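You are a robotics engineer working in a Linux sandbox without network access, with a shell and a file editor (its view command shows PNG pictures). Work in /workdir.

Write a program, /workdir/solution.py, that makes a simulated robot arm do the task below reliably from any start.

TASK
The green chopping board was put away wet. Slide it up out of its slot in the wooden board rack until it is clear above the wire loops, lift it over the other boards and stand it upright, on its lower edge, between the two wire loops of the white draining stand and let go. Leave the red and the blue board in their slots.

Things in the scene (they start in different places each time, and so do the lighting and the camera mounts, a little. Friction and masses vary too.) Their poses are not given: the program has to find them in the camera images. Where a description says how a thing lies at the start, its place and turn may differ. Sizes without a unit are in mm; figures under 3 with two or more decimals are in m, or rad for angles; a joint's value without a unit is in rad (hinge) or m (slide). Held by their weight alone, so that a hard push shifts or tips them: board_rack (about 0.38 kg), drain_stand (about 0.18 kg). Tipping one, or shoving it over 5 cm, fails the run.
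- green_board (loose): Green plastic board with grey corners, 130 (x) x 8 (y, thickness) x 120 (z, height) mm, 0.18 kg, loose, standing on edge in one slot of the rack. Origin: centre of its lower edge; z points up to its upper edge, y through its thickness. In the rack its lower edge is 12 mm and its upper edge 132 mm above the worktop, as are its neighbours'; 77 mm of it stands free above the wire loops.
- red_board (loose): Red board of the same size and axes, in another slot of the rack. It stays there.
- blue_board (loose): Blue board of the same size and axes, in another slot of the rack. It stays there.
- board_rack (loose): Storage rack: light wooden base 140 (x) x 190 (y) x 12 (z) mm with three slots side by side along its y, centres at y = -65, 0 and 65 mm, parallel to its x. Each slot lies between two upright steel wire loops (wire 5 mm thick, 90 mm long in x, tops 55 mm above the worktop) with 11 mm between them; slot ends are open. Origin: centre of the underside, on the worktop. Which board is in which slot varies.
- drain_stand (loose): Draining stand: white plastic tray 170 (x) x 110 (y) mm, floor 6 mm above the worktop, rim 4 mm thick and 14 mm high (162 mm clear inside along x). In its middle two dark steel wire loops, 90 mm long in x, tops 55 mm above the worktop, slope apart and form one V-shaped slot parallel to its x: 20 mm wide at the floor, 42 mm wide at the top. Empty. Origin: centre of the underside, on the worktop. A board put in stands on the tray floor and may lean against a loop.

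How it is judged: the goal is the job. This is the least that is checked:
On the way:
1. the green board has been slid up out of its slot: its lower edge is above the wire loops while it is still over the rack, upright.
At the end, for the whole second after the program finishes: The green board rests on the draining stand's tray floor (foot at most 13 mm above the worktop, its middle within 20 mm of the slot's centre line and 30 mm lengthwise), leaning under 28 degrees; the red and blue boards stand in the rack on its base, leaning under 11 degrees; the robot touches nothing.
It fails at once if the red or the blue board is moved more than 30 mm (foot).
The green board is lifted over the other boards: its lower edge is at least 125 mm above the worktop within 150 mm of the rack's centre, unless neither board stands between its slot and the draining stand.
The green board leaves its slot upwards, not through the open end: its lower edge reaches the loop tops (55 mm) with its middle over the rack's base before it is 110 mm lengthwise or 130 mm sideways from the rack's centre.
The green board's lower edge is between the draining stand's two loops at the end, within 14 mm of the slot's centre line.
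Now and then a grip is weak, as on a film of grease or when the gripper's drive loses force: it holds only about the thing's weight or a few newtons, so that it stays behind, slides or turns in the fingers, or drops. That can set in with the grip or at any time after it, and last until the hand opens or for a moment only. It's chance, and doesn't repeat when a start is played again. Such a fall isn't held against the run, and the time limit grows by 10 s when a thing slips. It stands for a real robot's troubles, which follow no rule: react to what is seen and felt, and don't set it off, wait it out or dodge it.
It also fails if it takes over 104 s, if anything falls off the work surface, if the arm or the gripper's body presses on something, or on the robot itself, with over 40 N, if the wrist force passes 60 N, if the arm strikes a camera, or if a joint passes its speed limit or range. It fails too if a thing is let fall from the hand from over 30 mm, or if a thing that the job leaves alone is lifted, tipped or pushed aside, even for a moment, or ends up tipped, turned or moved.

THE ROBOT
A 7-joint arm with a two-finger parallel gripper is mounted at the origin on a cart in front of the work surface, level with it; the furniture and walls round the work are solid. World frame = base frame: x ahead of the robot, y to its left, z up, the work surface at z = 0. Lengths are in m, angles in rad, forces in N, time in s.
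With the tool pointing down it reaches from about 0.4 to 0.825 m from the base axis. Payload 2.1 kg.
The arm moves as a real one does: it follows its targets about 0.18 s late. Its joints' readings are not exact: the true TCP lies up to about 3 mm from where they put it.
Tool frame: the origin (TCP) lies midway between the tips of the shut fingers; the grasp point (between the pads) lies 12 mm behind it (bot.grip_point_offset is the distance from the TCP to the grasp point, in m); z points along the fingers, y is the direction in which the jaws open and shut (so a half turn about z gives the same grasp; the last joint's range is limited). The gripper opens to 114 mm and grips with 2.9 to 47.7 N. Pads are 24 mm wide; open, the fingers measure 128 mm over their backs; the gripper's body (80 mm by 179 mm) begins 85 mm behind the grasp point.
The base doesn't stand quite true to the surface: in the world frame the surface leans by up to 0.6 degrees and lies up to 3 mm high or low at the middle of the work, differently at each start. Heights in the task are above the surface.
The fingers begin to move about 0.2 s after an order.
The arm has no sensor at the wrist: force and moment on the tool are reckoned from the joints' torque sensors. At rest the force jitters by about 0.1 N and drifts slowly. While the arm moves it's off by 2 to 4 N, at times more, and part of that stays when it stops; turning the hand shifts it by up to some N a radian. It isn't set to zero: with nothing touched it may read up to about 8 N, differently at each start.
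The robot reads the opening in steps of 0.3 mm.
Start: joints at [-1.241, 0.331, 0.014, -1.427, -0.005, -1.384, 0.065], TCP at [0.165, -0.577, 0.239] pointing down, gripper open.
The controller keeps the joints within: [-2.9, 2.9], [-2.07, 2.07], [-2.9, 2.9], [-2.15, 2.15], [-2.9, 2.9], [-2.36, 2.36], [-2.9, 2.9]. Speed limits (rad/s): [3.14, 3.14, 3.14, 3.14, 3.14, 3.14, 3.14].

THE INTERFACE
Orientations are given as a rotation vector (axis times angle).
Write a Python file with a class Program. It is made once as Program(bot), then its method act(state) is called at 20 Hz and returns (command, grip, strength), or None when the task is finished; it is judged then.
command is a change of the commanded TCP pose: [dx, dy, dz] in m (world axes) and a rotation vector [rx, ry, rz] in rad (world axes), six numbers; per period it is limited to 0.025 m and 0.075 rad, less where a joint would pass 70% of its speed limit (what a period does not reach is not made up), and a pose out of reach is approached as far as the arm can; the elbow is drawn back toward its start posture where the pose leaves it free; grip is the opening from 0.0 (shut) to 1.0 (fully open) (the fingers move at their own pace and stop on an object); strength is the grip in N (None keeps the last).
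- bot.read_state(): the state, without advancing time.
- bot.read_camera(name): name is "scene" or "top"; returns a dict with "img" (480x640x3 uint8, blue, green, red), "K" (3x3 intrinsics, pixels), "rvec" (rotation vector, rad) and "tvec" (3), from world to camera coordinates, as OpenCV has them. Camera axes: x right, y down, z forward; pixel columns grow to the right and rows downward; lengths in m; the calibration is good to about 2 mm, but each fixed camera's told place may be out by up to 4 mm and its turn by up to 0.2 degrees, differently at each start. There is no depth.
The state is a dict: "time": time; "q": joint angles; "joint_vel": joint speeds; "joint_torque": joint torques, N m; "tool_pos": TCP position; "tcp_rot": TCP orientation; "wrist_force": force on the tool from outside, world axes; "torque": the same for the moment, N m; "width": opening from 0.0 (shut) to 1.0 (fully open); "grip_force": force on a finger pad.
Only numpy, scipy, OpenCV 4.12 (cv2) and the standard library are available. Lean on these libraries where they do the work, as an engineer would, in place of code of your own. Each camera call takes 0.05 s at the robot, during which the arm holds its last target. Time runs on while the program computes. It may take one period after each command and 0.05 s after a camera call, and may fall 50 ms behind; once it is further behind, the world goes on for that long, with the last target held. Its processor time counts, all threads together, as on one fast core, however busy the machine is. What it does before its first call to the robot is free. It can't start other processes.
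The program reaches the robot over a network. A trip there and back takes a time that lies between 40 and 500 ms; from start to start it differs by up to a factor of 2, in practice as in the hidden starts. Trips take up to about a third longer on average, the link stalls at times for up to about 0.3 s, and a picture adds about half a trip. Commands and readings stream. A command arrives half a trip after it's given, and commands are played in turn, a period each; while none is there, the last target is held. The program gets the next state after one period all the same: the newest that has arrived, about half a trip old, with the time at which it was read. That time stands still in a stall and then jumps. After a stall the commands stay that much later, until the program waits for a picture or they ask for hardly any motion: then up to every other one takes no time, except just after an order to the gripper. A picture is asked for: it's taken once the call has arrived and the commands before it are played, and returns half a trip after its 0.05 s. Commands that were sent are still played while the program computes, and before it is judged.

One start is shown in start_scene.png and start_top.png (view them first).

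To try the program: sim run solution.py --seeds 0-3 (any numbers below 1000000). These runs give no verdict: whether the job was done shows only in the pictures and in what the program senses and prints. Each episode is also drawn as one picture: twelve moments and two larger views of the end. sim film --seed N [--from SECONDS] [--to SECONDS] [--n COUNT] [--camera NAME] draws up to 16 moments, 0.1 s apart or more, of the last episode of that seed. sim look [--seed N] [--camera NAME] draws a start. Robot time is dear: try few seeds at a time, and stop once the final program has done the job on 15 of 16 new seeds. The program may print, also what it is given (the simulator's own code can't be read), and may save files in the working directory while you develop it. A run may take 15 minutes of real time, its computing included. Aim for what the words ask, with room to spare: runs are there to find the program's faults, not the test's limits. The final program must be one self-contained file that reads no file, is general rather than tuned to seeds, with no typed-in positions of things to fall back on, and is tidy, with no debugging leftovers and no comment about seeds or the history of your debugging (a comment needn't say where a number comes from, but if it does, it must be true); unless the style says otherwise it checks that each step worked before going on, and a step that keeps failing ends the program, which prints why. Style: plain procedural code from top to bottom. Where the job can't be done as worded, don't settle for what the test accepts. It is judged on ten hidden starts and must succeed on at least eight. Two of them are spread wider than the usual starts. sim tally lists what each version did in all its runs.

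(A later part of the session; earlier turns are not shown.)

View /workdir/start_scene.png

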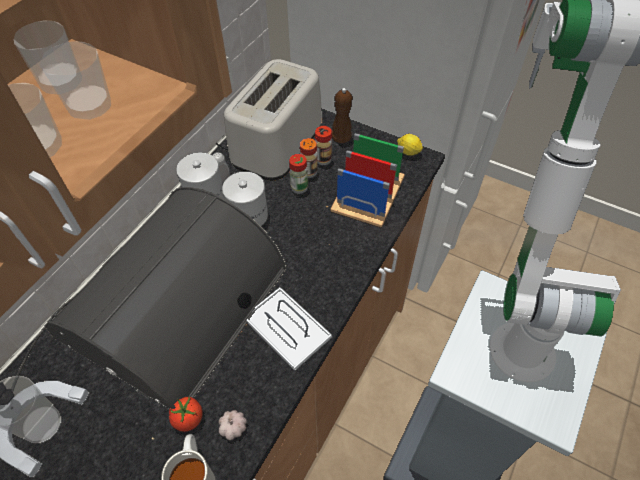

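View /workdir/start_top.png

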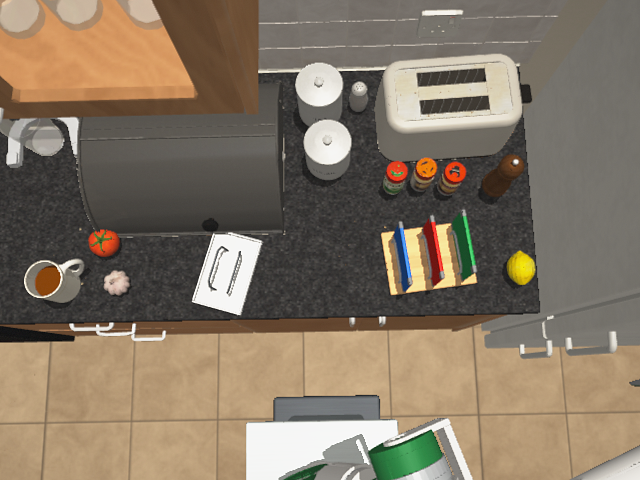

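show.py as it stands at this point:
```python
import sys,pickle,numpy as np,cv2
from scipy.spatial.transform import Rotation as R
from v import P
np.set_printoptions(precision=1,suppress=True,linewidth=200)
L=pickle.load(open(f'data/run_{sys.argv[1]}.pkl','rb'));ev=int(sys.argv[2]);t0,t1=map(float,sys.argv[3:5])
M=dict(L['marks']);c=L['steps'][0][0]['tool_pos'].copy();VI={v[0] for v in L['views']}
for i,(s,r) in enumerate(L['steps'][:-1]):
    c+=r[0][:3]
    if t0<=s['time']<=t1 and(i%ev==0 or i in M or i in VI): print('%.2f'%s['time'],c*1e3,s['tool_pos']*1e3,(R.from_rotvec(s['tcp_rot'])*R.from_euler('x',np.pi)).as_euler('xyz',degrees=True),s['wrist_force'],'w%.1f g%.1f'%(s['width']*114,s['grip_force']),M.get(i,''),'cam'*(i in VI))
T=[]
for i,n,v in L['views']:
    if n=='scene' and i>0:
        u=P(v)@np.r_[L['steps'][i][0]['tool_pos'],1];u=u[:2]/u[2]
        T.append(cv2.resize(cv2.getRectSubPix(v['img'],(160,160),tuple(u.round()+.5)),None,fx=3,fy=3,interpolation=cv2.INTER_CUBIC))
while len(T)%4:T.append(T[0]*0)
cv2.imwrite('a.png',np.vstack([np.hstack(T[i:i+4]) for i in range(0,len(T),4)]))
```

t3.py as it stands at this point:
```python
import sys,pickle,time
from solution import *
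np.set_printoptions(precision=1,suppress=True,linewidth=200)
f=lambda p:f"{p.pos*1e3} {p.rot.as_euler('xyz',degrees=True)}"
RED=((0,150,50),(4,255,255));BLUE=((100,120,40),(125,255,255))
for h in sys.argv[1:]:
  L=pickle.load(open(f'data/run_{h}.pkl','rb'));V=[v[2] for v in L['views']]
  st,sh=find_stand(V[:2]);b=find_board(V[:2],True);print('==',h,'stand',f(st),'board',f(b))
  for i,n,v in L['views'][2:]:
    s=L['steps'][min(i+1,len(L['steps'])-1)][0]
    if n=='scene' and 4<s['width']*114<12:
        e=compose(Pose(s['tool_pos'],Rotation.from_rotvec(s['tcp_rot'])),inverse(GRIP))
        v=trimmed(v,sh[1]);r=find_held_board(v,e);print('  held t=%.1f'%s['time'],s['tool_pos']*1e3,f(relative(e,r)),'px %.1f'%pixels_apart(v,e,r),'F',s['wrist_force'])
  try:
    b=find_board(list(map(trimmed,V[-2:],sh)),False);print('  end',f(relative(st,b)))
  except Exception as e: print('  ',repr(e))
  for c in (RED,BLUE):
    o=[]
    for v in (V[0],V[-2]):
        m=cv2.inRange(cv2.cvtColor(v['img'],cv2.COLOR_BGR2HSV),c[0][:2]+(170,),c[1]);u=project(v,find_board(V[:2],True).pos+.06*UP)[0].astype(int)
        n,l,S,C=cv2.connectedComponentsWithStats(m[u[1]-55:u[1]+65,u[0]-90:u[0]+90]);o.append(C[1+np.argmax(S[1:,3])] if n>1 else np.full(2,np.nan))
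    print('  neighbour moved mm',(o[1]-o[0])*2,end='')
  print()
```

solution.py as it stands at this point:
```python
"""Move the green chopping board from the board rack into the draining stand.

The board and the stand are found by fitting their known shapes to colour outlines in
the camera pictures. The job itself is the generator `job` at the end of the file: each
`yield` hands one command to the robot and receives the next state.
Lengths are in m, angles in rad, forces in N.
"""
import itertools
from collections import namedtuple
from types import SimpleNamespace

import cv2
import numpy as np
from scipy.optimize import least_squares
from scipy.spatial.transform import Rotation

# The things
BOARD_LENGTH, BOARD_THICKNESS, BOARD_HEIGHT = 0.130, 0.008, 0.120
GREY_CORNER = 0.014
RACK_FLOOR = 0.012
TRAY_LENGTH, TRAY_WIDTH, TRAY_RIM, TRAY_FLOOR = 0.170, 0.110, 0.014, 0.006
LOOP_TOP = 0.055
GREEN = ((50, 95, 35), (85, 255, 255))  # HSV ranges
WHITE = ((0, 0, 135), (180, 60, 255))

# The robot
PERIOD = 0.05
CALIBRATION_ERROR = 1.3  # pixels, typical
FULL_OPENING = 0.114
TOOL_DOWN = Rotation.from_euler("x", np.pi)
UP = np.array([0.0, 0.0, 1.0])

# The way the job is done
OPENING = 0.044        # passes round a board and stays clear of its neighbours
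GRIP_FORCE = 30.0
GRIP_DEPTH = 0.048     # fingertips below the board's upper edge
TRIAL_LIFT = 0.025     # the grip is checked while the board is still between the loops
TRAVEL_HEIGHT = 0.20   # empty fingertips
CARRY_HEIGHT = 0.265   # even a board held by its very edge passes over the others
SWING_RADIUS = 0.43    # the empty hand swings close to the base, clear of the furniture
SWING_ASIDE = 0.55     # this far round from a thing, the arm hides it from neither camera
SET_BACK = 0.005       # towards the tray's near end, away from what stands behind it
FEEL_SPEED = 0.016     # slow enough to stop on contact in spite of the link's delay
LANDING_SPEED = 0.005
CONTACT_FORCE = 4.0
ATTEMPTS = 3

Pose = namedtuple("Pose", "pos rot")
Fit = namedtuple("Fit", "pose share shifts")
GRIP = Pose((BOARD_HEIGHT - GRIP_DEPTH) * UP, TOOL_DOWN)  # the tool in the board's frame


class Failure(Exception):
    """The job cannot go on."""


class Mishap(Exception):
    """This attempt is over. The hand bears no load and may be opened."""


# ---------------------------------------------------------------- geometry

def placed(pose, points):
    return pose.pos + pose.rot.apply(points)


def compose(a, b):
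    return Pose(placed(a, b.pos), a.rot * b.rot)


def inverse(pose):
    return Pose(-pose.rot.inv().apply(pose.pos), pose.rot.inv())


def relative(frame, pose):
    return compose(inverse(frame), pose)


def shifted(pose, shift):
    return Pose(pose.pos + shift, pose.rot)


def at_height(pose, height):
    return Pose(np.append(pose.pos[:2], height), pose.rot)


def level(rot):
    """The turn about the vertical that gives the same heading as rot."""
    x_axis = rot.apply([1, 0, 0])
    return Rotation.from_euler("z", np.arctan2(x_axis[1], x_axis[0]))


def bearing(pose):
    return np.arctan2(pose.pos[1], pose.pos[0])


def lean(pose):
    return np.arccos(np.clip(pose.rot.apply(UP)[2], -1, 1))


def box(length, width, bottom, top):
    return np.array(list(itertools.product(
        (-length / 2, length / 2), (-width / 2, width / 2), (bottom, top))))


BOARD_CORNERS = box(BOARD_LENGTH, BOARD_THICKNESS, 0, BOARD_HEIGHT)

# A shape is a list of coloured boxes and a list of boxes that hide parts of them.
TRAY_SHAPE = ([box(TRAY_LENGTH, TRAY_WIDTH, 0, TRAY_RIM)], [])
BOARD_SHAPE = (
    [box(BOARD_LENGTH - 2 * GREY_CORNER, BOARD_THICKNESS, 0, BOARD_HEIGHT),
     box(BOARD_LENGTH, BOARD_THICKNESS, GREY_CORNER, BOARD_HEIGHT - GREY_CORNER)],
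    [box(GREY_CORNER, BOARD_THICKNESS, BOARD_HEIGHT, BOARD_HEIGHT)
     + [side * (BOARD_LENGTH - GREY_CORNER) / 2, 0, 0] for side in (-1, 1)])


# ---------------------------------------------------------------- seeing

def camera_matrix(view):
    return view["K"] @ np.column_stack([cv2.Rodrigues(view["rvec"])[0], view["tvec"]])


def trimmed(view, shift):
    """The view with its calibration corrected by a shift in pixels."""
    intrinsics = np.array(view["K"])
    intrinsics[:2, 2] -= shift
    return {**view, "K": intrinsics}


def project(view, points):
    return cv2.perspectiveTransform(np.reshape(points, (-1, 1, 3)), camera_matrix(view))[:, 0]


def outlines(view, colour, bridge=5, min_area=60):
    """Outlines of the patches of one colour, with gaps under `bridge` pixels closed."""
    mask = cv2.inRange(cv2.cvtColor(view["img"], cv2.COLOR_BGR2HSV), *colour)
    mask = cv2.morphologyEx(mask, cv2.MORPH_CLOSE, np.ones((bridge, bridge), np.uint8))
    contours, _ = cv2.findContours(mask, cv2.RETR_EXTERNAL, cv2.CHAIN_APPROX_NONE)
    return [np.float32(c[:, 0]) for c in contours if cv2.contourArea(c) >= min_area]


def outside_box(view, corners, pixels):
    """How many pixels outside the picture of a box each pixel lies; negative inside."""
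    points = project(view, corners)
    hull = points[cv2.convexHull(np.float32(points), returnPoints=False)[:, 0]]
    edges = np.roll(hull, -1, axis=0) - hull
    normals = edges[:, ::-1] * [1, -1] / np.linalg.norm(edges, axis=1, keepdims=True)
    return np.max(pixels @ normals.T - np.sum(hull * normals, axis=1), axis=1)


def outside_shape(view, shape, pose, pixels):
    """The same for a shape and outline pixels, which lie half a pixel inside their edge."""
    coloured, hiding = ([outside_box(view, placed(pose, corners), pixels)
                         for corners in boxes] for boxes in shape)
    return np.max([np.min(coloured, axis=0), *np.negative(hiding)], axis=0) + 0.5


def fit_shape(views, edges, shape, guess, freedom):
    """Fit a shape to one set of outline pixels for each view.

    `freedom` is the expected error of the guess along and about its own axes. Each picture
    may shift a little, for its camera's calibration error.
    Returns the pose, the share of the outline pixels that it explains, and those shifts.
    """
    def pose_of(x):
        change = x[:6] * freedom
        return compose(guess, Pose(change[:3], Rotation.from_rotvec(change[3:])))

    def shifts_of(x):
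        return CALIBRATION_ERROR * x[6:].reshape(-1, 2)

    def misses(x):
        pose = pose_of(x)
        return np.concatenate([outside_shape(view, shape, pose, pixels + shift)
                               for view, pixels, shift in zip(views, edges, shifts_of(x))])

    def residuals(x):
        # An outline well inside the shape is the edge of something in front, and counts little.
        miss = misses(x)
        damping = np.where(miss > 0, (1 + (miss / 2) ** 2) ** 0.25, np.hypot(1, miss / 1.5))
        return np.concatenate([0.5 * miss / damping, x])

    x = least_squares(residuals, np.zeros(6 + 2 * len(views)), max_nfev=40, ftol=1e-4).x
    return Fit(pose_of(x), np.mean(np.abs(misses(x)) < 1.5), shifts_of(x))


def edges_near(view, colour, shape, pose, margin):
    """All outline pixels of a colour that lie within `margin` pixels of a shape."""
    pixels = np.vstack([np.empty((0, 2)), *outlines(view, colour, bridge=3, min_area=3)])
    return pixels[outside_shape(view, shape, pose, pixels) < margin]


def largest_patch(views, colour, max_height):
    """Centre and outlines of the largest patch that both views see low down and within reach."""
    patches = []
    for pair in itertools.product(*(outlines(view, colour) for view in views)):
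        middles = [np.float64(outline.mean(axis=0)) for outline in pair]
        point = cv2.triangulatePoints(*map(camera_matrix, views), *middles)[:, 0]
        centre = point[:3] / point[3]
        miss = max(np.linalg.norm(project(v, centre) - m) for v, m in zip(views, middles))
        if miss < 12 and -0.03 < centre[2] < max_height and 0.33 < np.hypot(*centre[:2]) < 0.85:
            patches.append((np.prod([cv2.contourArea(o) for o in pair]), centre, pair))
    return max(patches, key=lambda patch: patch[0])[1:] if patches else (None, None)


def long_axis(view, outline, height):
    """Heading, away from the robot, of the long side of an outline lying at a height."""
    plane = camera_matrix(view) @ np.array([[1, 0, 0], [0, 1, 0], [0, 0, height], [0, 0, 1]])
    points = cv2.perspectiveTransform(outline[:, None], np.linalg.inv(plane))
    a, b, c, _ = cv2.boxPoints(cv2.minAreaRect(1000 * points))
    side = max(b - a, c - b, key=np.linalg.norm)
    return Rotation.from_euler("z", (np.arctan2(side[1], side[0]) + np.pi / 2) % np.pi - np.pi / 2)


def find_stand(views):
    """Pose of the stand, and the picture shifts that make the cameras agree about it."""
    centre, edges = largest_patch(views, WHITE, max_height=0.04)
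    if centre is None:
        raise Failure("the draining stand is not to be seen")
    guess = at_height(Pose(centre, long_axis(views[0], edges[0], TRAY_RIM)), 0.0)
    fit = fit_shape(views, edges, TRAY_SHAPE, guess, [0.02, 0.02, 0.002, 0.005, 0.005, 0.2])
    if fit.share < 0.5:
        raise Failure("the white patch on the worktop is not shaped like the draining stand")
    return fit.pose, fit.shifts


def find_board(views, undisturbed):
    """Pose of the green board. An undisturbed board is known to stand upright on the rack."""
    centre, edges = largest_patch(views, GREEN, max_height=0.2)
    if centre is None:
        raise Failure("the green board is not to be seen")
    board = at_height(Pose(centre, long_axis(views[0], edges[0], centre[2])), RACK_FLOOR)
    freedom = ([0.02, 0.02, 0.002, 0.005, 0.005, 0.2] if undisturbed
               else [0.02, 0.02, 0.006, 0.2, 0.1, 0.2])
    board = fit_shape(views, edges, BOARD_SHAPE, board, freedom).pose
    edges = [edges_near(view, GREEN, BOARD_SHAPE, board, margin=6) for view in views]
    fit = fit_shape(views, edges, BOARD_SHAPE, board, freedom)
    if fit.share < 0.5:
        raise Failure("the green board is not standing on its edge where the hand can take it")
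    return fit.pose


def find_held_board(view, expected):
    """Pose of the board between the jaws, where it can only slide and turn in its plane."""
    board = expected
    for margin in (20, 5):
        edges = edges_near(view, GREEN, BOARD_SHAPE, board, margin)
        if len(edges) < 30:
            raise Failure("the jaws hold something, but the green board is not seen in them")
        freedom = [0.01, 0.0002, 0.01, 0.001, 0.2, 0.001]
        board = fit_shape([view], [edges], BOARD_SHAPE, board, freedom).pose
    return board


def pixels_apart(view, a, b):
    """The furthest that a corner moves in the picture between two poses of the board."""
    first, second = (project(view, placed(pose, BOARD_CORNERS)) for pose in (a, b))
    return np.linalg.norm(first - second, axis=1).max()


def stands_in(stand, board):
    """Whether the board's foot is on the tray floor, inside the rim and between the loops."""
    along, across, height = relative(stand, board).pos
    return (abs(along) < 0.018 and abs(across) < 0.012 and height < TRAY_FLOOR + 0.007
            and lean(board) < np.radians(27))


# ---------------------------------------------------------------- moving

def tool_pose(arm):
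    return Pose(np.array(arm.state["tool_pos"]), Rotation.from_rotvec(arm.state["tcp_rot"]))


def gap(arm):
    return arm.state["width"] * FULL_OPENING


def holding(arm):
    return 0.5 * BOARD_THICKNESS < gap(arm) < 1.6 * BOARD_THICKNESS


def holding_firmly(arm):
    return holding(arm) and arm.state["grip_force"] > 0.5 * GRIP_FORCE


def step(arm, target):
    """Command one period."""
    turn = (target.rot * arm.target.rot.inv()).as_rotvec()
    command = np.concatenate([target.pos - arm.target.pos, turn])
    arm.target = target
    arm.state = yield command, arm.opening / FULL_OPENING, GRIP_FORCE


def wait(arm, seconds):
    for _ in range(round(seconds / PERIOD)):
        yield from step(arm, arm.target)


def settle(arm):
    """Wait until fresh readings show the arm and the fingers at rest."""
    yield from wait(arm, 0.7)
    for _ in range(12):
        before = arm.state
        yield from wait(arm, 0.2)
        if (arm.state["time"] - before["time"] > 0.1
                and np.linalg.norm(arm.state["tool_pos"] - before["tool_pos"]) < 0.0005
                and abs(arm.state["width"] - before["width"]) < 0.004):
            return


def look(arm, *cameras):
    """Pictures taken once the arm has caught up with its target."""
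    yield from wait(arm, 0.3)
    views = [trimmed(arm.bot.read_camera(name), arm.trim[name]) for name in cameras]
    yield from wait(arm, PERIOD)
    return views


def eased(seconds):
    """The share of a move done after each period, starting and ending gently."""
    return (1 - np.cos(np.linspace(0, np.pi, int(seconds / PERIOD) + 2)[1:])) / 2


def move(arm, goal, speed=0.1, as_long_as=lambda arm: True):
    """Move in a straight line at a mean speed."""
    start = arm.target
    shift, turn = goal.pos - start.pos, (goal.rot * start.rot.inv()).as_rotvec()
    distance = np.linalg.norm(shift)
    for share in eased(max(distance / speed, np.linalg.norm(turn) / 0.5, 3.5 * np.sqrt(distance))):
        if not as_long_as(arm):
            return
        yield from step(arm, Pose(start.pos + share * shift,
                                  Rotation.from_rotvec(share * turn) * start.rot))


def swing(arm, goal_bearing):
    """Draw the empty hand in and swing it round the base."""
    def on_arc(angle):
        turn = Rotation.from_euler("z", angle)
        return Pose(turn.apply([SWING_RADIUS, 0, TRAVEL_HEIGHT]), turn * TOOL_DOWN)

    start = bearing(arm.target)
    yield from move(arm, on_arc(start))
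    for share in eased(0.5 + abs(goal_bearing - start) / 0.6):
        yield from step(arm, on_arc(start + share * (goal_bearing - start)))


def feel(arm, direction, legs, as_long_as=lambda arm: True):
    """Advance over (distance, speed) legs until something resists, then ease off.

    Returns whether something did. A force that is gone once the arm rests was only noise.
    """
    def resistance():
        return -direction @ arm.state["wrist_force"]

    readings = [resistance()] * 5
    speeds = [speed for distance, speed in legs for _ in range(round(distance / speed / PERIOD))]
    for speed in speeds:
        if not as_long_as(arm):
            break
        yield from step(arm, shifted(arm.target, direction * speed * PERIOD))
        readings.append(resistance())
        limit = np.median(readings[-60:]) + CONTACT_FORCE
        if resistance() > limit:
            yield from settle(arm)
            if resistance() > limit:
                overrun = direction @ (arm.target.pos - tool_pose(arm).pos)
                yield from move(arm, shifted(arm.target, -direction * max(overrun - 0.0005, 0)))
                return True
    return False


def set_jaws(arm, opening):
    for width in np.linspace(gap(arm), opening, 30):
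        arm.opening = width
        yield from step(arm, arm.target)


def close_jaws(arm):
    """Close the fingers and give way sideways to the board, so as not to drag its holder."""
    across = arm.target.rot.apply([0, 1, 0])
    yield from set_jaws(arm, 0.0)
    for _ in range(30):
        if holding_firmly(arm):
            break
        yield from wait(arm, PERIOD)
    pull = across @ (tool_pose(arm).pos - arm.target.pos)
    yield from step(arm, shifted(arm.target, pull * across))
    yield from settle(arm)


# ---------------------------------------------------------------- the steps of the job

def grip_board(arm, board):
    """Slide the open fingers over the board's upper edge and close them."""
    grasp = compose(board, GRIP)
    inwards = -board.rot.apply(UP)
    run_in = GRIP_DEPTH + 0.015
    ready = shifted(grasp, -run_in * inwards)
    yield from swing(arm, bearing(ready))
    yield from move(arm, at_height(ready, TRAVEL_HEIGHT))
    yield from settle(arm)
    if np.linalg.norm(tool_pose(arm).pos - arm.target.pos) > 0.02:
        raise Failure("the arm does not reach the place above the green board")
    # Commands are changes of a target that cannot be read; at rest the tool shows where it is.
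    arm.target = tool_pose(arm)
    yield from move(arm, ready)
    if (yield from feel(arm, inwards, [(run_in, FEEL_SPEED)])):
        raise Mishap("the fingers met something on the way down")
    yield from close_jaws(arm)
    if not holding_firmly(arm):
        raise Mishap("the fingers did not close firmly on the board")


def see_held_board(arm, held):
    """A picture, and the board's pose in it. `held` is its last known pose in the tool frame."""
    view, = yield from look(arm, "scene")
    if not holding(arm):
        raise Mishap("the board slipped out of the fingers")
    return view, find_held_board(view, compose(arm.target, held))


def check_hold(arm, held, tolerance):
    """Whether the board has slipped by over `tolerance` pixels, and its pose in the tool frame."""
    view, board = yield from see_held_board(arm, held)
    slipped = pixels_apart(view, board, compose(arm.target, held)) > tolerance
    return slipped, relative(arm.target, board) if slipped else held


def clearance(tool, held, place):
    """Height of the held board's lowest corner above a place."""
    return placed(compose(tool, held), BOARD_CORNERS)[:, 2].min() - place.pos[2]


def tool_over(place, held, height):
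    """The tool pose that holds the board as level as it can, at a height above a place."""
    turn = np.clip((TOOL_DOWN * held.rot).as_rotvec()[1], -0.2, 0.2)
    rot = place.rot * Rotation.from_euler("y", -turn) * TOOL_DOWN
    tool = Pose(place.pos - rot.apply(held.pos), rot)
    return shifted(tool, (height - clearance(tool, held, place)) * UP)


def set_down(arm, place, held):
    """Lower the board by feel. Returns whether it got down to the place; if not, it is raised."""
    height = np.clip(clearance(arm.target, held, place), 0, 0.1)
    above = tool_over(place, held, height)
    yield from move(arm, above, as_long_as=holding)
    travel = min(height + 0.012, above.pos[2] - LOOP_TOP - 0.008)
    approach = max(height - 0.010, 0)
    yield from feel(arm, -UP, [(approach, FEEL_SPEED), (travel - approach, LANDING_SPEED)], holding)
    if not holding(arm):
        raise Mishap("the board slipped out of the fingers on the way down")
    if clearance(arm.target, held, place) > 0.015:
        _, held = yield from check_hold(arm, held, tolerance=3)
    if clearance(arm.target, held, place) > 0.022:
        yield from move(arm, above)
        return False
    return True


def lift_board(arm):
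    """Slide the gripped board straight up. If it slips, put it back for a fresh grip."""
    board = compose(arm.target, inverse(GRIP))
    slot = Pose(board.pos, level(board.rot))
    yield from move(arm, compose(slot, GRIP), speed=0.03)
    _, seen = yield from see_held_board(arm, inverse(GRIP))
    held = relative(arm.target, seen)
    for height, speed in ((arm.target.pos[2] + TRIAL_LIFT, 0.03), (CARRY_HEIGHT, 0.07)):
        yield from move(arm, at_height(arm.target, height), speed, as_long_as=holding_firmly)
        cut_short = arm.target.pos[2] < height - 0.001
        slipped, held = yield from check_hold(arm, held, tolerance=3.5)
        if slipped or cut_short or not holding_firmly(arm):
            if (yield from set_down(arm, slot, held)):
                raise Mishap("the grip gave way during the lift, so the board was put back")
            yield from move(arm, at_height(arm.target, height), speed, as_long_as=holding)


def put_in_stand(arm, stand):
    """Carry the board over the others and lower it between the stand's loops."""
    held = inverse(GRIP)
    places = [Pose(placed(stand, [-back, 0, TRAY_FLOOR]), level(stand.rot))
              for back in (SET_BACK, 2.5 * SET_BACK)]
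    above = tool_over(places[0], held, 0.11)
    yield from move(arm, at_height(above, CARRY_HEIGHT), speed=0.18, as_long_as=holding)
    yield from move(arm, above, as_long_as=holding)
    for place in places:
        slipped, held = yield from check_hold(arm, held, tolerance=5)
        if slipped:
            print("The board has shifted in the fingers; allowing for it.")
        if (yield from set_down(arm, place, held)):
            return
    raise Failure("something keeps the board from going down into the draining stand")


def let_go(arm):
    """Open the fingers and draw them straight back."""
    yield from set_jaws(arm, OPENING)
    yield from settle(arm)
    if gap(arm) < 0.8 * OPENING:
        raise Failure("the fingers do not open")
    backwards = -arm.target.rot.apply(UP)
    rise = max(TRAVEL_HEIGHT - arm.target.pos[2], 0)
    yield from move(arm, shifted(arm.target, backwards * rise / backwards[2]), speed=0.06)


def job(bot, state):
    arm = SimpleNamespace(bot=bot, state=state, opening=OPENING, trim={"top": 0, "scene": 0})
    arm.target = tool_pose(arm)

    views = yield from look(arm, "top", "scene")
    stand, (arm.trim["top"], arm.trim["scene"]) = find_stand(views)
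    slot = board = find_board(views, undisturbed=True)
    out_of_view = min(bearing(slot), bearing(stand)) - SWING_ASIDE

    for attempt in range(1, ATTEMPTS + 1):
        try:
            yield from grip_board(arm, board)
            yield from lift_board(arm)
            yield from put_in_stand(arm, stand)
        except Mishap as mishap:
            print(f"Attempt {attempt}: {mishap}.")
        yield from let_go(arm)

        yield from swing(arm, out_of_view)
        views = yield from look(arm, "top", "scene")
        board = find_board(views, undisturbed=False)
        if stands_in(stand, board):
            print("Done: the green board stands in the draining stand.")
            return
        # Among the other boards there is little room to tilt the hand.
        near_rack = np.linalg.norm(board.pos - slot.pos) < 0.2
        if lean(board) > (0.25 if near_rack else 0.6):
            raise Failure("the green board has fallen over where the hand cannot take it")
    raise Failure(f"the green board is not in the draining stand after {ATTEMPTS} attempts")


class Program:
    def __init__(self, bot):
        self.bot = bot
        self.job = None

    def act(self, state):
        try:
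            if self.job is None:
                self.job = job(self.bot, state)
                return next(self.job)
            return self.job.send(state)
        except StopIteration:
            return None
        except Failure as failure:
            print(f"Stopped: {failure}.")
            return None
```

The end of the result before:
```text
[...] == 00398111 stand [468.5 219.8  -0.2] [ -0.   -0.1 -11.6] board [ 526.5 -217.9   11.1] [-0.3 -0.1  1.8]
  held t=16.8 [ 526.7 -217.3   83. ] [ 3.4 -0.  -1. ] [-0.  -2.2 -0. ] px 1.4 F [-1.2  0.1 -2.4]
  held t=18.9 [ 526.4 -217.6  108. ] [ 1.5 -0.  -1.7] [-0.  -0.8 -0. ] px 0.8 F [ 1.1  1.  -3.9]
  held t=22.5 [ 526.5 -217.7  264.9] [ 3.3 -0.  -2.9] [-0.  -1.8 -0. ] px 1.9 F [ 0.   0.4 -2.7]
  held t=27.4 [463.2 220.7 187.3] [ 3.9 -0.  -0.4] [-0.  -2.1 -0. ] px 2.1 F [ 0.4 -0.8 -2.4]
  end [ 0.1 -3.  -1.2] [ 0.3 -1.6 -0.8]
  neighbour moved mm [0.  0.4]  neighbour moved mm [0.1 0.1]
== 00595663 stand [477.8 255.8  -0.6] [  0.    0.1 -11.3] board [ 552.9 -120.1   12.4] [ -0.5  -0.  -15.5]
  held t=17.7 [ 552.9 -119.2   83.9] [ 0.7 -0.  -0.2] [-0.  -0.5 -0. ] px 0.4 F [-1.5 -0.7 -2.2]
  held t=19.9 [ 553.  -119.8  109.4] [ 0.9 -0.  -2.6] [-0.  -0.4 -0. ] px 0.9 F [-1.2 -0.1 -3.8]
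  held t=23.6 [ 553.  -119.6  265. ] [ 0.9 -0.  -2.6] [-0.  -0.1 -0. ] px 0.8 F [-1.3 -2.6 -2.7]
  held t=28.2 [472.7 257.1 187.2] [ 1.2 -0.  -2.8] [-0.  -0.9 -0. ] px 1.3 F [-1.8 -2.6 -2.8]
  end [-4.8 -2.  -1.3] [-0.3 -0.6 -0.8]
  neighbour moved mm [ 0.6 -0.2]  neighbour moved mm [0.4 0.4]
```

```bash
cd /workdir; python3 - <<'E'
s=open('solution.py').read()
def rep(a,b):
    global s
    assert s.count(a)==1,(s.count(a),a); s=s.replace(a,b)
a=s.index('def see_held_board');b=s.index('def clearance')
s=s[:a]+'''def see_held_board(arm, held):
    """The board's pose in the tool frame, and how its corners lie in the picture from `held`."""
    view, = yield from look(arm, "scene")
    if not holding(arm):
        raise Mishap("the board slipped out of the fingers")
    view = trimmed(view, arm.grip_trim)
    expected = compose(arm.target, held)
    board = find_held_board(view, expected)
    before, now = (project(view, placed(pose, BOARD_CORNERS)) for pose in (expected, board))
    return relative(arm.target, board), now - before


def note_hold(arm):
    """Take the picture of the freshly gripped board as the zero for later slips."""
    _, offsets = yield from see_held_board(arm, inverse(GRIP))
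    arm.grip_trim -= offsets.mean(axis=0)


def check_hold(arm, held):
    """Whether the board has slipped from `held`, and its pose in the tool frame."""
    seen, offsets = yield from see_held_board(arm, held)
    slipped = np.linalg.norm(offsets, axis=1).max() > SLIP_PIXELS
    return slipped, seen if slipped else held


'''+s[b:]
a=s.index('def pixels_apart');b=s.index('def stands_in');s=s[:a]+s[b:]
for t in('3.5','3','5'): rep(', tolerance=%s)'%t,')')
rep('ATTEMPTS = 3\n','SLIP_PIXELS = 3.0\nATTEMPTS = 3\n')
rep('''    _, seen = yield from see_held_board(arm, inverse(GRIP))
    held = relative(arm.target, seen)
''','''    yield from note_hold(arm)
    held = inverse(GRIP)
''')
rep('''opening=OPENING, trim={"top": 0, "scene": 0})''','''opening=OPENING,
                          trim={"top": 0, "scene": 0}, grip_trim=np.zeros(2))''')
rep('2.5 * SET_BACK','2 * SET_BACK');rep('abs(along) < 0.018','abs(along) < 0.016')
open('solution.py','w').write(s)
t=open('t3.py').read()
a=t.index("  for i,n,v in");b=t.index("  try:")
open('t3.py','w').write(t[:a]+t[b:])
E
cat >> logger.py <<'E'
_shb=see_held_board
def see_held_board(arm,held):
    r=yield from _shb(arm,held)
    d=compose(GRIP,r[0])
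    print('  t=%.1f z=%.0f px %.1f'%(arm.state['time'],arm.target.pos[2]*1e3,np.linalg.norm(r[1],axis=1).max()),(d.pos*1e3).round(0),'%.1fdeg g%.0f'%(np.degrees(d.rot.as_rotvec()[1]),arm.state['grip_force']))
    return r
_feel=feel
def feel(arm,*a):
    r=yield from _feel(arm,*a)
    print('  t=%.1f feel'%arm.state['time'],r,'z=%.1f'%(arm.target.pos[2]*1e3))
    return r
E
cat solution.py logger.py > logged.py; sim run logged.py --seeds 5-12 | grep -v drawn | tee out.txt; python3 t3.py $(awk '$1=="log"{print $2}' out.txt)
```

```text
seed 5: ran (49.93 s, 0.13 s of it while the program computed)
  peaks (forces smoothed over 0.04 s; joint_speed as a share of its limit): {'wrist_N': 18.07, 'joint_speed': 0.23}
  printed:
      t=12.7 feel False z=83.4
      t=17.3 z=83 px 1.9 [ 6. -0. -3.] -0.6deg g30
      t=19.3 z=108 px 0.7 [ 1. -0. -2.] -0.5deg g30
      t=22.7 z=265 px 1.5 [ 3. -0. -4.] -0.7deg g30
      t=27.3 z=187 px 1.3 [ 3. -0. -1.] -1.3deg g30
      t=36.8 feel True z=79.5
    Done: the green board stands in the draining stand.
    log 00388664
seed 6: ran (52.17 s, 0.12 s of it while the program computed)
  peaks (forces smoothed over 0.04 s; joint_speed as a share of its limit): {'wrist_N': 21.15, 'joint_speed': 0.23}
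  printed:
      t=13.1 feel False z=83.3
      t=17.6 z=83 px 0.7 [ 2. -0. -0.] -0.7deg g30
      t=19.7 z=108 px 0.7 [-1. -0. -2.] 0.1deg g30
      t=23.2 z=265 px 1.2 [ 2. -0. -1.] -1.3deg g30
      t=28.8 z=188 px 0.8 [ 2. -0. -2.] -0.7deg g30
      t=38.8 feel True z=77.1
    Done: the green board stands in the draining stand.
    log 03169573
seed 7: ran (49.51 s, 0.17 s of it while the program computed)
  peaks (forces smoothed over 0.04 s; joint_speed as a share of its limit): {'wrist_N': 17.26, 'joint_speed': 0.17}
  printed:
      t=12.7 feel False z=82.6
      t=16.9 z=83 px 1.5 [ 4. -0. -0.] -0.8deg g30
      t=18.9 z=108 px 1.2 [ 0. -0.  3.] -1.0deg g30
      t=22.3 z=265 px 2.8 [ 0. -0. -7.] 0.8deg g30
      t=27.3 z=188 px 2.3 [ 3. -0. -6.] -1.2deg g30
      t=36.8 feel True z=79.2
    Done: the green board stands in the draining stand.
    log 02675927
seed 8: ran (51.93 s, 0.17 s of it while the program computed)
  peaks (forces smoothed over 0.04 s; joint_speed as a share of its limit): {'wrist_N': 21.77, 'joint_speed': 0.25}
  printed:
      t=13.8 feel False z=83.7
      t=18.4 z=84 px 0.7 [ 2. -0. -0.] -1.0deg g30
      t=20.5 z=109 px 0.7 [-0. -0. -2.] 0.4deg g30
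      t=24.0 z=265 px 0.9 [ 2. -0. -1.] -0.7deg g30
      t=28.7 z=187 px 1.8 [ 5. -0. -3.] -0.9deg g30
      t=38.8 feel True z=76.5
    Done: the green board stands in the draining stand.
    log 03002659
seed 9: ran (48.64 s, 0.14 s of it while the program computed)
  peaks (forces smoothed over 0.04 s; joint_speed as a share of its limit): {'wrist_N': 15.52, 'joint_speed': 0.21}
  printed:
      t=12.2 feel False z=82.3
      t=16.6 z=82 px 0.9 [ 2. -0. -2.] -0.1deg g30
      t=18.3 z=107 px 1.0 [-2. -0. -1.] 1.1deg g30
      t=21.6 z=265 px 0.9 [-0. -0.  2.] 0.1deg g30
      t=26.1 z=186 px 1.2 [ 1. -0.  3.] -1.0deg g30
      t=36.4 feel True z=73.7
    Done: the green board stands in the draining stand.
    log 03757720
seed 10: ran (69.18 s, 0.13 s of it while the program computed)
  peaks (forces smoothed over 0.04 s; joint_speed as a share of its limit): {'wrist_N': 3.48, 'joint_speed': 0.17}
  printed:
      t=12.7 feel False z=83.2
    Attempt 1: the fingers did not close firmly on the board.
      t=33.6 feel False z=82.6
      t=38.0 z=83 px 0.8 [ 1. -0. -2.] -0.2deg g30
      t=39.8 z=108 px 0.5 [ 1. -0. -1.] 0.3deg g30
      t=43.0 z=265 px 1.3 [ 3. -0. -2.] -0.8deg g30
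      t=47.4 z=189 px 2.0 [ 3. -0.  2.] -1.0deg g30
      t=57.7 feel True z=73.0
    Done: the green board stands in the draining stand.
    log 01893407
seed 11: ran (74.24 s, 0.25 s of it while the program computed)
  peaks (forces smoothed over 0.04 s; joint_speed as a share of its limit): {'wrist_N': 20.98, 'joint_speed': 0.24}
  printed:
      t=13.5 feel False z=83.1
    Attempt 1: the fingers did not close firmly on the board.
      t=35.1 feel False z=80.2
      t=39.6 z=80 px 0.7 [ 0. -0.  2.] -0.6deg g30
      t=41.6 z=105 px 0.1 [-0. -0. -0.] 0.1deg g30
      t=45.3 z=265 px 2.4 [-3. -0. -2.] 2.4deg g30
      t=49.8 z=187 px 0.6 [ 1. -0.  1.] -0.3deg g30
      t=60.9 feel True z=71.6
    Done: the green board stands in the draining stand.
    log 01769483
seed 12: ran (49.2 s, 0.14 s of it while the program computed)
  peaks (forces smoothed over 0.04 s; joint_speed as a share of its limit): {'wrist_N': 18.77, 'joint_speed': 0.29}
  printed:
      t=13.7 feel False z=84.8
      t=17.8 z=85 px 1.9 [ 6. -0. -3.] -0.9deg g30
      t=19.7 z=110 px 1.7 [ 2. -0.  1.] -2.6deg g30
      t=23.1 z=265 px 1.8 [-2. -0. -2.] -0.5deg g30
      t=27.0 z=188 px 1.7 [ 1. -0. -1.] -1.3deg g30
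      t=37.4 feel True z=75.7
    Done: the green board stands in the draining stand.
    log 03170393
8 run
== 00388664 stand [469.6 213.7  -0.8] [  0.    0.1 -15.7] board [ 509.1 -196.4   11.6] [-0.5 -0.1 -8.8]
  end [ 1.8 -2.1 -0.1] [ 0.6 -1.2 -0.7]
  neighbour moved mm [-0.1  0.6]  neighbour moved mm [0.1 0.4]
== 03169573 stand [474.4 254.7  -0.5] [ 0.   0.1 -5.7] board [ 524.9 -319.8   11.5] [-0.3 -0.  -5.1]
  end [-3.  -2.1 -0.2] [-0.1 -0.5 -0.6]
  neighbour moved mm [0.  0.2]  neighbour moved mm [0. 0.]
== 02675927 stand [473.8 274.6  -0.5] [ 0.1 -0.  11. ] board [ 504.9 -234.3   10.8] [ -0.3  -0.1 -10.4]
  end [-0.  -2.1 -0.5] [ 0.3 -1.4  0.1]
  neighbour moved mm [-0.1  0.5]  neighbour moved mm [-0.1  0.2]
== 03002659 stand [481.3 267.8  -1.3] [ 0.1  0.1 -4.4] board [ 481.  -129.9   11.9] [-0.6 -0.   9.3]
  end [ 0.7 -2.9 -1.7] [-0.1 -0.9 -0.3]
  neighbour moved mm [-0.1 -0. ]  neighbour moved mm [-0.1 -0.1]
== 03757720 stand [487.4 275.7  -2. ] [ 0.1  0.  14.3] board [ 495.4 -191.6   10.5] [-0.4 -0.   8.7]
  end [-2.3 -3.3 -0.9] [-0.  -0.4 -0. ]
  neighbour moved mm [-0.1 -0.1]  neighbour moved mm [ 0.1 -0.2]
== 01893407 stand [476.1 152.2   0.9] [ 0.   0.  11.6] board [ 502.2 -277.2   11.4] [ -0.4   0.  -13.2]
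  end [-1.9  1.9  1.7] [ 1.3 -1.2 -0.1]
  neighbour moved mm [0.9 0.2]  neighbour moved mm [1.  0.2]
== 01769483 stand [465.5 280.8  -1.4] [ -0.    0.  -12.5] board [552.  -92.4  11.3] [ -0.2  -0.1 -16.3]
  end [-3.3 -2.7 -1.7] [-0.1 -1.4 -0.7]
  neighbour moved mm [0.  0.3]  neighbour moved mm [-0.   0.5]
== 03170393 stand [475.7 192.5  -0.4] [  0.1   0.1 -13.4] board [559. -60.  13.] [  0.1  -0.1 -12.4]
  end [-0.8 -2.2 -1.2] [-0.2 -1.4 -0.9]
  neighbour moved mm [-0.  -0.3]  neighbour moved mm [-0.  -0.1]
```

```bash
cd /workdir; python3 show.py 01769483 4 14.4 17.6; echo; python3 show.py 01893407 4 13.6 17; echo; python3 show.py 01893407 4 53 60
```

```bash
cd /workdir; ls -t pics | head -9; cp pics/film_*_10.png b.png
```

View /workdir/b.png

```text
14.45 [555.6 -92.1  80.3] [552.  -91.7  84.8] [ -0.2  -0.  -16.3] [-1.7  2.  -1. ] w44.1 g0.0  
14.72 [555.6 -92.1  80.3] [552.1 -91.8  83.2] [ -0.2  -0.1 -16.3] [-0.6  2.   0.2] w42.2 g0.0  
14.89 [555.6 -92.1  80.3] [552.  -91.7  83.1] [ -0.2  -0.  -16.3] [-0.8  2.3  0.3] w37.3 g0.0  
15.11 [555.6 -92.1  80.3] [551.8 -91.7  83. ] [ -0.2  -0.  -16.3] [-0.8  2.2  0.1] w30.5 g0.0  
15.32 [555.6 -92.1  80.3] [551.7 -91.7  82.9] [ -0.2  -0.  -16.3] [-0.7  2.3  0.2] w23.9 g0.0  
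15.47 [555.6 -92.1  80.3] [551.6 -91.7  82.8] [ -0.2  -0.  -16.3] [-1.   2.5  0.1] w19.6 g0.0  
15.68 [555.6 -92.1  80.3] [551.5 -91.7  82.7] [ -0.2   0.  -16.3] [-0.4  2.8 -0. ] w13.3 g0.0  
15.91 [555.7 -91.6  80.3] [551.5 -91.6  82.7] [ -0.2   0.  -16.2] [-0.5  1.9  0. ] w7.9 g30.0  
16.11 [555.7 -91.6  80.3] [551.5 -91.5  82.7] [ -0.2   0.  -16.2] [-0.1  2.7 -0.4] w7.9 g4.7  
16.33 [555.7 -91.6  80.3] [551.4 -91.5  82.6] [ -0.2   0.  -16.2] [-0.   2.6 -1. ] w7.9 g4.0  
16.49 [555.7 -91.6  80.3] [551.6 -91.5  82.8] [ -0.2   0.  -16.2] [-0.4  2.3 -1.8] w7.9 g4.0  
16.73 [555.7 -91.6  80.3] [551.9 -91.5  83. ] [ -0.2  -0.  -16.2] [-1.2  2.2 -1.9] w7.9 g4.0  
16.88 [555.7 -91.6  80.3] [551.9 -91.5  83.1] [ -0.2  -0.  -16.2] [-1.3  2.5 -2.2] w7.9 g4.0  
17.12 [555.7 -91.6  80.3] [552.  -91.5  83.1] [ -0.2  -0.  -16.2] [-1.5  1.9 -2.4] w7.9 g4.0  
17.33 [555.7 -91.6  80.3] [552.  -91.5  83.1] [ -0.2  -0.  -16.2] [-1.7  1.5 -2.8] w7.9 g4.0  
17.52 [555.7 -91.6  80.3] [552.  -91.5  83.1] [ -0.2  -0.  -16.3] [-1.3  1.3 -3.1] w7.9 g4.0  

13.77 [ 504.3 -274.3   81. ] [ 502.3 -276.7   83.2] [ -0.4   0.  -13.2] [2.3 5.1 4.4] w37.3 g0.0  
13.99 [ 504.3 -274.3   81. ] [ 502.2 -276.6   83.1] [ -0.4   0.  -13.2] [2.5 4.6 5.1] w30.2 g0.0  
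14.17 [ 504.3 -274.3   81. ] [ 502.1 -276.6   83. ] [ -0.4   0.  -13.2] [2.6 4.9 4.9] w25.3 g0.0  
14.35 [ 504.3 -274.3   81. ] [ 502.  -276.5   82.9] [ -0.4   0.1 -13.2] [2.2 5.5 4.6] w19.6 g0.0  
14.59 [ 504.3 -274.3   81. ] [ 501.9 -276.6   82.9] [ -0.4   0.1 -13.2] [2.  5.2 4.4] w12.0 g0.0  
14.77 [ 504.2 -275.    81. ] [ 501.8 -277.3   82.8] [ -0.4   0.  -13.2] [1.1 6.1 4. ] w7.9 g29.9  
14.98 [ 504.2 -275.    81. ] [ 501.7 -277.5   82.8] [ -0.4   0.  -13.3] [0.8 5.  2.8] w7.9 g7.7  
15.19 [ 504.2 -275.    81. ] [ 501.7 -277.5   82.8] [ -0.5   0.  -13.2] [1.4 4.7 3.2] w7.9 g7.6  
15.39 [ 504.2 -275.    81. ] [ 501.7 -277.4   82.9] [ -0.5   0.1 -13.2] [1.3 4.4 2.4] w7.9 g7.6  
15.57 [ 504.2 -275.    81. ] [ 501.7 -277.4   82.9] [ -0.5   0.1 -13.2] [1.  4.2 2.3] w7.9 g7.6  
15.78 [ 504.2 -275.    81. ] [ 501.8 -277.5   83. ] [ -0.4   0.1 -13.2] [1.2 4.3 2. ] w7.9 g7.6  
15.93 [ 504.2 -275.    81. ] [ 501.9 -277.5   83.1] [ -0.4   0.1 -13.2] [0.9 3.7 1.9] w7.9 g7.6  
16.19 [ 504.2 -275.    81. ] [ 501.9 -277.5   83.2] [ -0.4   0.1 -13.2] [0.5 3.6 1.9] w7.9 g7.6  
16.33 [ 504.2 -275.    81. ] [ 501.9 -277.6   83.2] [ -0.4   0.1 -13.2] [1.2 3.5 1.7] w7.9 g30.0  
16.57 [ 504.2 -275.    81. ] [ 503.2 -275.    83.3] [ -0.1  -0.  -13.4] [1.7 4.3 3.5] w12.5 g0.0  
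16.80 [ 504.2 -275.    81. ] [ 503.2 -276.    83.4] [ -0.3  -0.  -13.2] [1.4 5.  5.1] w17.4 g0.0  
17.00 [ 504.2 -275.    81. ] [ 502.9 -276.7   83.4] [ -0.4  -0.  -13.2] [1.6 4.3 5.1] w22.3 g0.0  

53.02 [473.4 153.6  92. ] [471.4 151.2 106.5] [ 0.  -0.  11.5] [3.7 4.1 1.4] w7.9 g30.0  
53.21 [473.4 153.6  88.8] [471.4 151.2 103.4] [ 0.  -0.  11.5] [3.  4.9 2.7] w7.9 g30.0  
53.36 [473.4 153.6  86.1] [471.4 151.3 101. ] [ 0.  -0.  11.5] [2.3 4.  2.4] w7.9 g30.0  
53.59 [473.4 153.6  85.1] [471.4 151.3  97.3] [ 0.  -0.  11.5] [1.5 5.7 2.2] w7.9 g30.0  
53.83 [473.4 153.6  84.1] [471.4 151.3  93.5] [ 0.  -0.  11.5] [2.9 3.9 1.2] w7.9 g30.0  
53.98 [473.4 153.6  83.1] [471.4 151.3  91.1] [ 0.  -0.  11.5] [1.6 4.8 2.1] w7.9 g30.0  
54.22 [473.4 153.6  82.1] [471.4 151.3  88.3] [ 0.  -0.  11.5] [3.  4.2 1.4] w7.9 g30.0  
54.42 [473.4 153.6  81.1] [471.4 151.3  87.2] [ 0.  -0.  11.5] [2.4 4.6 1.9] w7.9 g30.0  
54.63 [473.4 153.6  80.1] [471.4 151.3  86.1] [ 0.  -0.  11.5] [1.5 3.7 2.1] w7.9 g30.0  
54.77 [473.4 153.6  79.1] [471.4 151.2  85.3] [ 0.  -0.  11.5] [0.9 4.4 1.8] w7.9 g30.0  
54.97 [473.4 153.6  78.1] [471.4 151.2  84.4] [ 0.  -0.  11.5] [2.6 4.5 2.7] w7.9 g30.0  
55.21 [473.4 153.6  77.1] [471.4 151.2  83.2] [ 0.  -0.  11.5] [3.2 3.1 2.6] w7.9 g30.0  
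55.42 [473.4 153.6  76.1] [471.4 151.2  82.1] [ 0.  -0.  11.5] [2.1 3.8 1.8] w7.9 g30.0  
55.60 [473.4 153.6  75.1] [471.4 151.2  81.2] [ 0.  -0.  11.5] [3.2 3.  2.3] w7.9 g30.0  
55.81 [473.4 153.6  74.1] [471.4 151.2  80.2] [ 0.  -0.  11.5] [2.1 4.  1.7] w7.9 g30.0  
56.02 [473.4 153.6  73.1] [471.4 151.3  79.1] [ 0.  -0.  11.5] [2.2 3.7 2.8] w7.9 g30.0  
56.19 [473.4 153.6  72.1] [471.4 151.2  78.3] [ 0.  -0.  11.5] [3.  3.  3.5] w7.9 g30.0  
56.40 [473.4 153.6  71.1] [471.3 151.2  77.5] [-0.  -0.  11.6] [3.4 3.6 3.9] w7.9 g30.0  
56.62 [473.4 153.6  70.9] [471.3 151.2  77.3] [-0.   0.  11.6] [3.4 4.1 6.9] w7.9 g30.0  
56.82 [473.4 153.6  70.9] [471.5 151.2  75.8] [-0.  -0.  11.6] [2.6 3.6 7.9] w7.9 g30.0  
57.00 [473.4 153.6  70.9] [471.6 151.2  74.4] [ 0.  -0.1 11.6] [1.9 3.1 7.7] w7.9 g30.0  
57.13 [473.4 153.6  70.9] [471.7 151.2  73.6] [ 0.  -0.1 11.6] [2.9 3.5 8.3] w7.9 g30.0  
57.42 [473.4 153.6  70.9] [471.7 151.3  73.1] [ 0.  -0.1 11.5] [2.7 4.  7.7] w7.9 g30.0  
57.62 [473.4 153.6  70.9] [471.7 151.3  73. ] [ 0.  -0.1 11.5] [2.7 3.9 8. ] w7.9 g30.0  
57.73 [473.4 153.6  70.9] [471.7 151.3  73. ] [ 0.  -0.1 11.6] [2.7 4.  7.8] w7.9 g30.0  
58.02 [473.4 153.6  70.9] [471.7 151.3  73. ] [ 0.  -0.1 11.6] [2.7 4.  8. ] w7.9 g30.0  
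58.24 [473.4 153.6  70.9] [471.7 151.3  73. ] [ 0.  -0.1 11.6] [2.8 3.8 8.2] w7.9 g30.0  
58.37 [473.4 153.6  70.9] [471.7 151.3  72.9] [ 0.  -0.1 11.5] [3.2 4.2 4.9] w8.2 g0.0  
58.64 [473.4 153.6  70.9] [470.6 151.4  72.2] [ 0.   0.1 11.6] [2.4 3.5 3.6] w14.1 g0.0  
58.75 [473.4 153.6  70.9] [470.6 151.3  72.2] [ 0.   0.1 11.6] [3.  3.7 3.3] w16.6 g0.0  
59.03 [473.4 153.6  70.9] [470.5 151.   72.2] [-0.   0.1 11.5] [3.3 3.6 3.6] w23.7 g0.0  
59.22 [473.4 153.6  70.9] [470.5 150.9  72.2] [-0.   0.1 11.5] [3.1 3.5 3. ] w28.3 g0.0  
59.44 [473.4 153.6  70.9] [470.5 150.9  72.2] [-0.   0.1 11.5] [2.8 3.9 3. ] w34.0 g0.0  
59.62 [473.4 153.6  70.9] [470.8 151.   72.4] [-0.   0.1 11.5] [3.  4.1 4.1] w38.1 g0.0  
59.82 [473.4 153.6  70.9] [471.2 151.1  72.7] [-0.   0.  11.5] [3.2 2.9 3.5] w43.3 g0.0
```

```text
film_21_12.png
film_21_11.png
film_21_10.png
film_21_9.png
film_21_8.png
film_21_7.png
film_21_6.png
film_21_5.png
film_13_4.png
```

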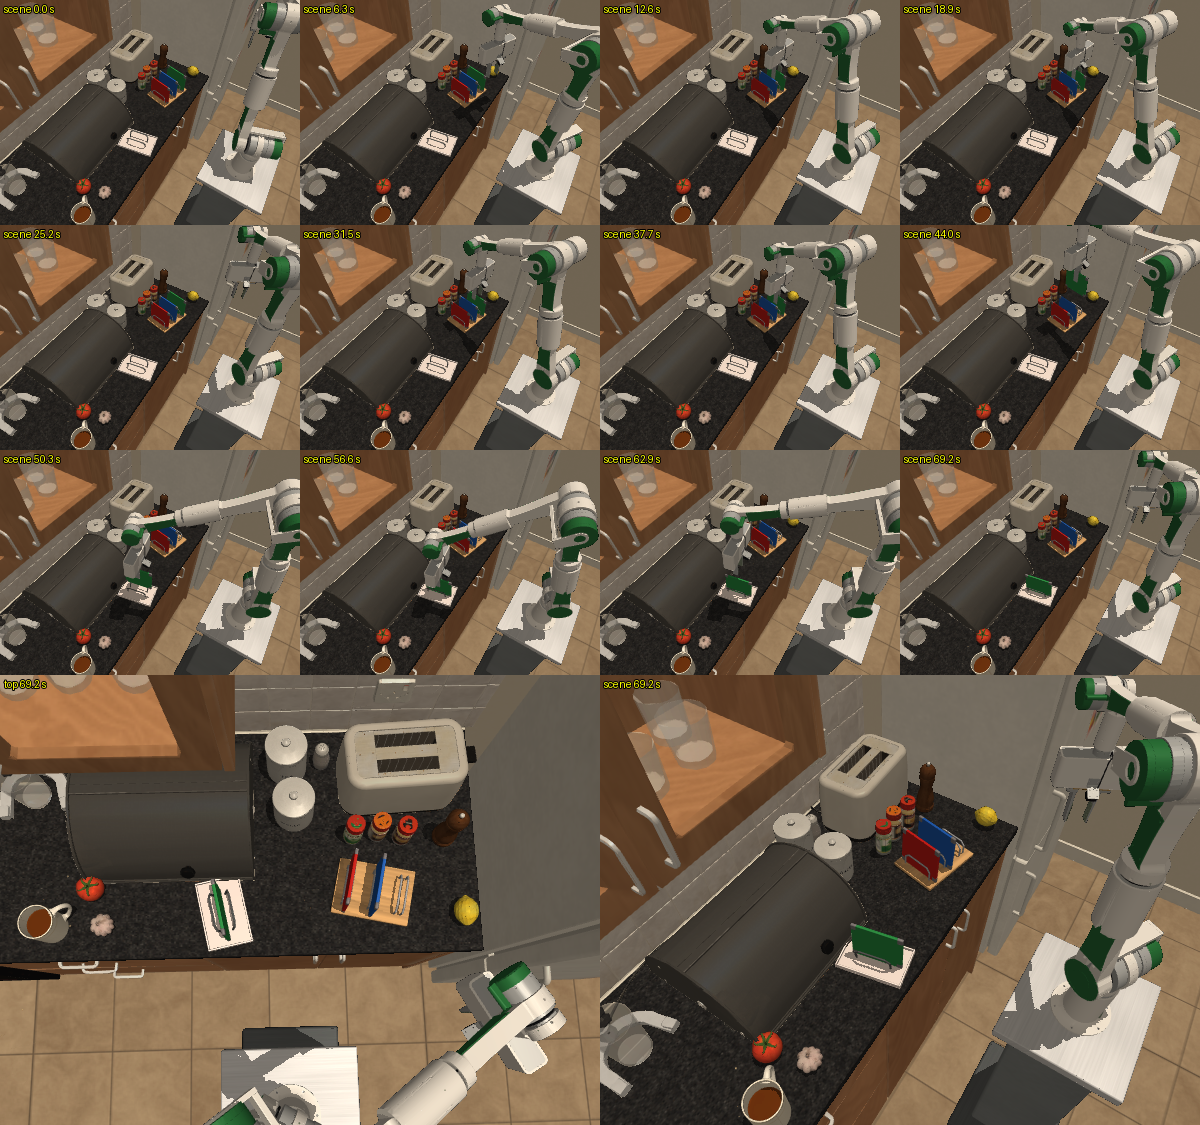

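```bash
cd /workdir; python3 - <<'E'
s=open('solution.py').read()
def rep(a,b):
    global s
    assert s.count(a)==1,(s.count(a),a); s=s.replace(a,b)
rep('''    yield from close_jaws(arm)
''','''    yield from close_jaws(arm)
    if holding(arm) and not holding_firmly(arm):
        print("The pads feel too little force; gripping again.")
        yield from set_jaws(arm, OPENING)
        yield from settle(arm)
        yield from close_jaws(arm)
''')
rep('height + 0.012','height + 0.015');rep('SLIP_PIXELS = 3.0','SLIP_PIXELS = 3.5      # a smaller shift of the held board in the picture may be noise')
open('solution.py','w').write(s)
E
cat > inject.py <<'E'

_Q=_P
class _P:
    def __init__(s,bot): s.p=_Q(bot); s.n=None; s.over=False
    def act(s,st):
        p=st['tool_pos']; held=st['grip_force']>20 and st['width']>.04
        go={'weak':p[2]>.22,'droplift':p[2]>.19,'dropstand':p[1]>.1 and p[2]<.2,'slide':p[1]>.0,'dropcarry':p[1]>.0,'slidelift':p[2]>.2}[MODE]
        if s.n is None and held and go: s.n=0; print('  inject',MODE,st['time'])
        if s.n is not None:
            s.n+=1
            if st['width']>.2: s.over=True
            if MODE=='weak' and not s.over: st=dict(st,grip_force=4.)
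        r=s.p.act(st)
        if r is not None and s.n is not None:
            if MODE.startswith('drop') and s.n<=8: r=(r[0],.0090/.114,r[2])
            if MODE.startswith('slide') and s.n<=2: r=(r[0],.0083/.114,r[2])
        return r
E
i=20; for m in weak droplift dropstand slide; do (cat solution.py logger.py inject.py; echo "MODE='$m'") > inj.py; sim run inj.py --seeds $i | tee out.txt; python3 t3.py $(awk '$1=="log"{print $2}' out.txt); i=$((i+1)); done
```

```text
seed 20: ran (85.11 s, 0.17 s of it while the program computed)
  peaks (forces smoothed over 0.04 s; joint_speed as a share of its limit): {'wrist_N': 15.8, 'joint_speed': 0.18}
  printed:
      t=12.7 feel False z=84.0
      t=17.0 z=84 px 2.9 [-7. -0.  5.] -0.3deg g30
      t=18.9 z=109 px 1.8 [ 3. -0.  2.] -1.8deg g30
      inject weak 20.9667
      t=21.9 z=262 px 1.1 [ 1. -0.  1.] -1.5deg g4
      t=32.8 feel True z=82.6
    Attempt 1: the grip gave way during the lift, so the board was put back.
      t=50.4 feel False z=86.5
      t=54.5 z=86 px 1.6 [ 3.  0. -0.] -2.2deg g30
      t=56.3 z=111 px 1.5 [ 3. -0. -2.] -2.0deg g30
      t=59.4 z=265 px 2.3 [ 1. -0. -2.] -2.0deg g30
      t=63.6 z=188 px 2.2 [-0. -0.  3.] -1.9deg g30
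      t=73.4 feel True z=76.5
    Done: the green board stands in the draining stand.
    log 02184172
seed 20 drawn, picture: /workdir/pics/film_22_20.png
1 run
== 02184172 stand [475.4 174.2   0.1] [-0.   0.  16.2] board [ 543.1 -165.4   12.2] [-0.7  0.   0.1]
  end [-7.9 -4.4  0.7] [-0.3 -0.7  0. ]
  neighbour moved mm [4.9 1. ]  neighbour moved mm [ 4.7 -0.8]
seed 21: ran (80.58 s, 0.23 s of it while the program computed)
  peaks (forces smoothed over 0.04 s; joint_speed as a share of its limit): {'wrist_N': 15.83, 'joint_speed': 0.24}
  printed:
      t=13.3 feel False z=84.5
      t=18.1 z=85 px 2.3 [ 5. -0. -8.] 0.8deg g30
      t=20.2 z=110 px 0.7 [ 2. -0. -1.] -0.9deg g30
      inject droplift 22.2
    Attempt 1: the board slipped out of the fingers.
      t=40.7 feel False z=81.1
      t=45.3 z=81 px 1.4 [-4. -0.  4.] 1.0deg g30
      t=47.3 z=106 px 0.3 [-0. -0.  0.] 0.4deg g30
      t=51.1 z=265 px 1.2 [-2. -0.  0.] 1.6deg g30
      t=55.9 z=188 px 0.7 [ 1. -0.  1.] -0.3deg g30
      t=67.1 feel True z=72.8
    Done: the green board stands in the draining stand.
    log 03386501
seed 21 drawn, picture: /workdir/pics/film_23_21.png
1 run
== 03386501 stand [485.4 289.5   0.3] [  0.    0.1 -13.2] board [ 530.  -147.8   12.7] [ -0.6  -0.  -15.4]
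  end [-7.   1.4  2.7] [-0.9 -0.1 -0.5]
  neighbour moved mm [-0.9  1.5]  neighbour moved mm [-0.4 -0. ]
seed 22: ran (84.7 s, 0.27 s of it while the program computed)
  peaks (forces smoothed over 0.04 s; joint_speed as a share of its limit): {'wrist_N': 10.2, 'joint_speed': 0.29}
  printed:
      t=13.3 feel False z=81.0
      t=18.4 z=81 px 1.9 [ 4. -0.  1.] -2.2deg g30
      t=20.5 z=106 px 1.1 [ 1. -0. -1.] -1.3deg g30
      t=24.0 z=265 px 1.0 [ 2. -0. -1.] -0.8deg g30
      inject dropstand 28.375
      t=28.4 z=187 px 1.9 [ 3. -0.  1.] -1.3deg g30
      t=29.7 feel False z=161.3
    Attempt 1: the board slipped out of the fingers on the way down.
      t=49.7 feel False z=86.5
      t=55.2 z=92 px 3.5 [ 5.  0. -3.] 1.1deg g30
      t=57.3 z=117 px 2.9 [ -1.   0. -10.] 1.1deg g30
      t=60.8 z=265 px 6.6 [  1.  -0. -18.] -0.9deg g30
      t=72.2 feel False z=95.4
    Attempt 2: the grip gave way during the lift, so the board was put back.
    Done: the green board stands in the draining stand.
    log 01657884
seed 22 drawn, picture: /workdir/pics/film_24_22.png
1 run
== 01657884 stand [474.7 264.4  -1.5] [ 0.   0.1 11.5] board [ 491.9 -100.1    9.2] [-0.8 -0.   4.6]
  end [-6.9  1.7 -2. ] [-0.2 -0.7 -0.3]
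  neighbour moved mm [1.7 2.4]  neighbour moved mm [1.4 0.4]
seed 23: ran (48.46 s, 0.06 s of it while the program computed)
  peaks (forces smoothed over 0.04 s; joint_speed as a share of its limit): {'wrist_N': 14.48, 'joint_speed': 0.24}
  printed:
      t=12.7 feel False z=83.0
      t=16.9 z=83 px 1.7 [ 4. -0.  1.] -0.9deg g30
      t=18.8 z=108 px 1.0 [ 1. -0.  1.] -1.4deg g30
      t=22.1 z=265 px 0.1 [ 0. -0. -0.] -0.0deg g30
      inject slide 23.6583
      t=26.6 z=188 px 2.0 [ 2.  0. -3.] -1.5deg g30
      t=35.9 feel True z=80.6
    Done: the green board stands in the draining stand.
    log 04605978
seed 23 drawn, picture: /workdir/pics/film_25_23.png
1 run
== 04605978 stand [479.4 312.5  -0.3] [-0.  -0.  -9.5] board [ 501.5 -112.7   11.2] [ -0.5  -0.  -14.2]
  end [-1.6 -1.2 -0.9] [-0.1 -0.7 -0.7]
  neighbour moved mm [-2.   4.4]  neighbour moved mm [ 1.2 -0. ]
```

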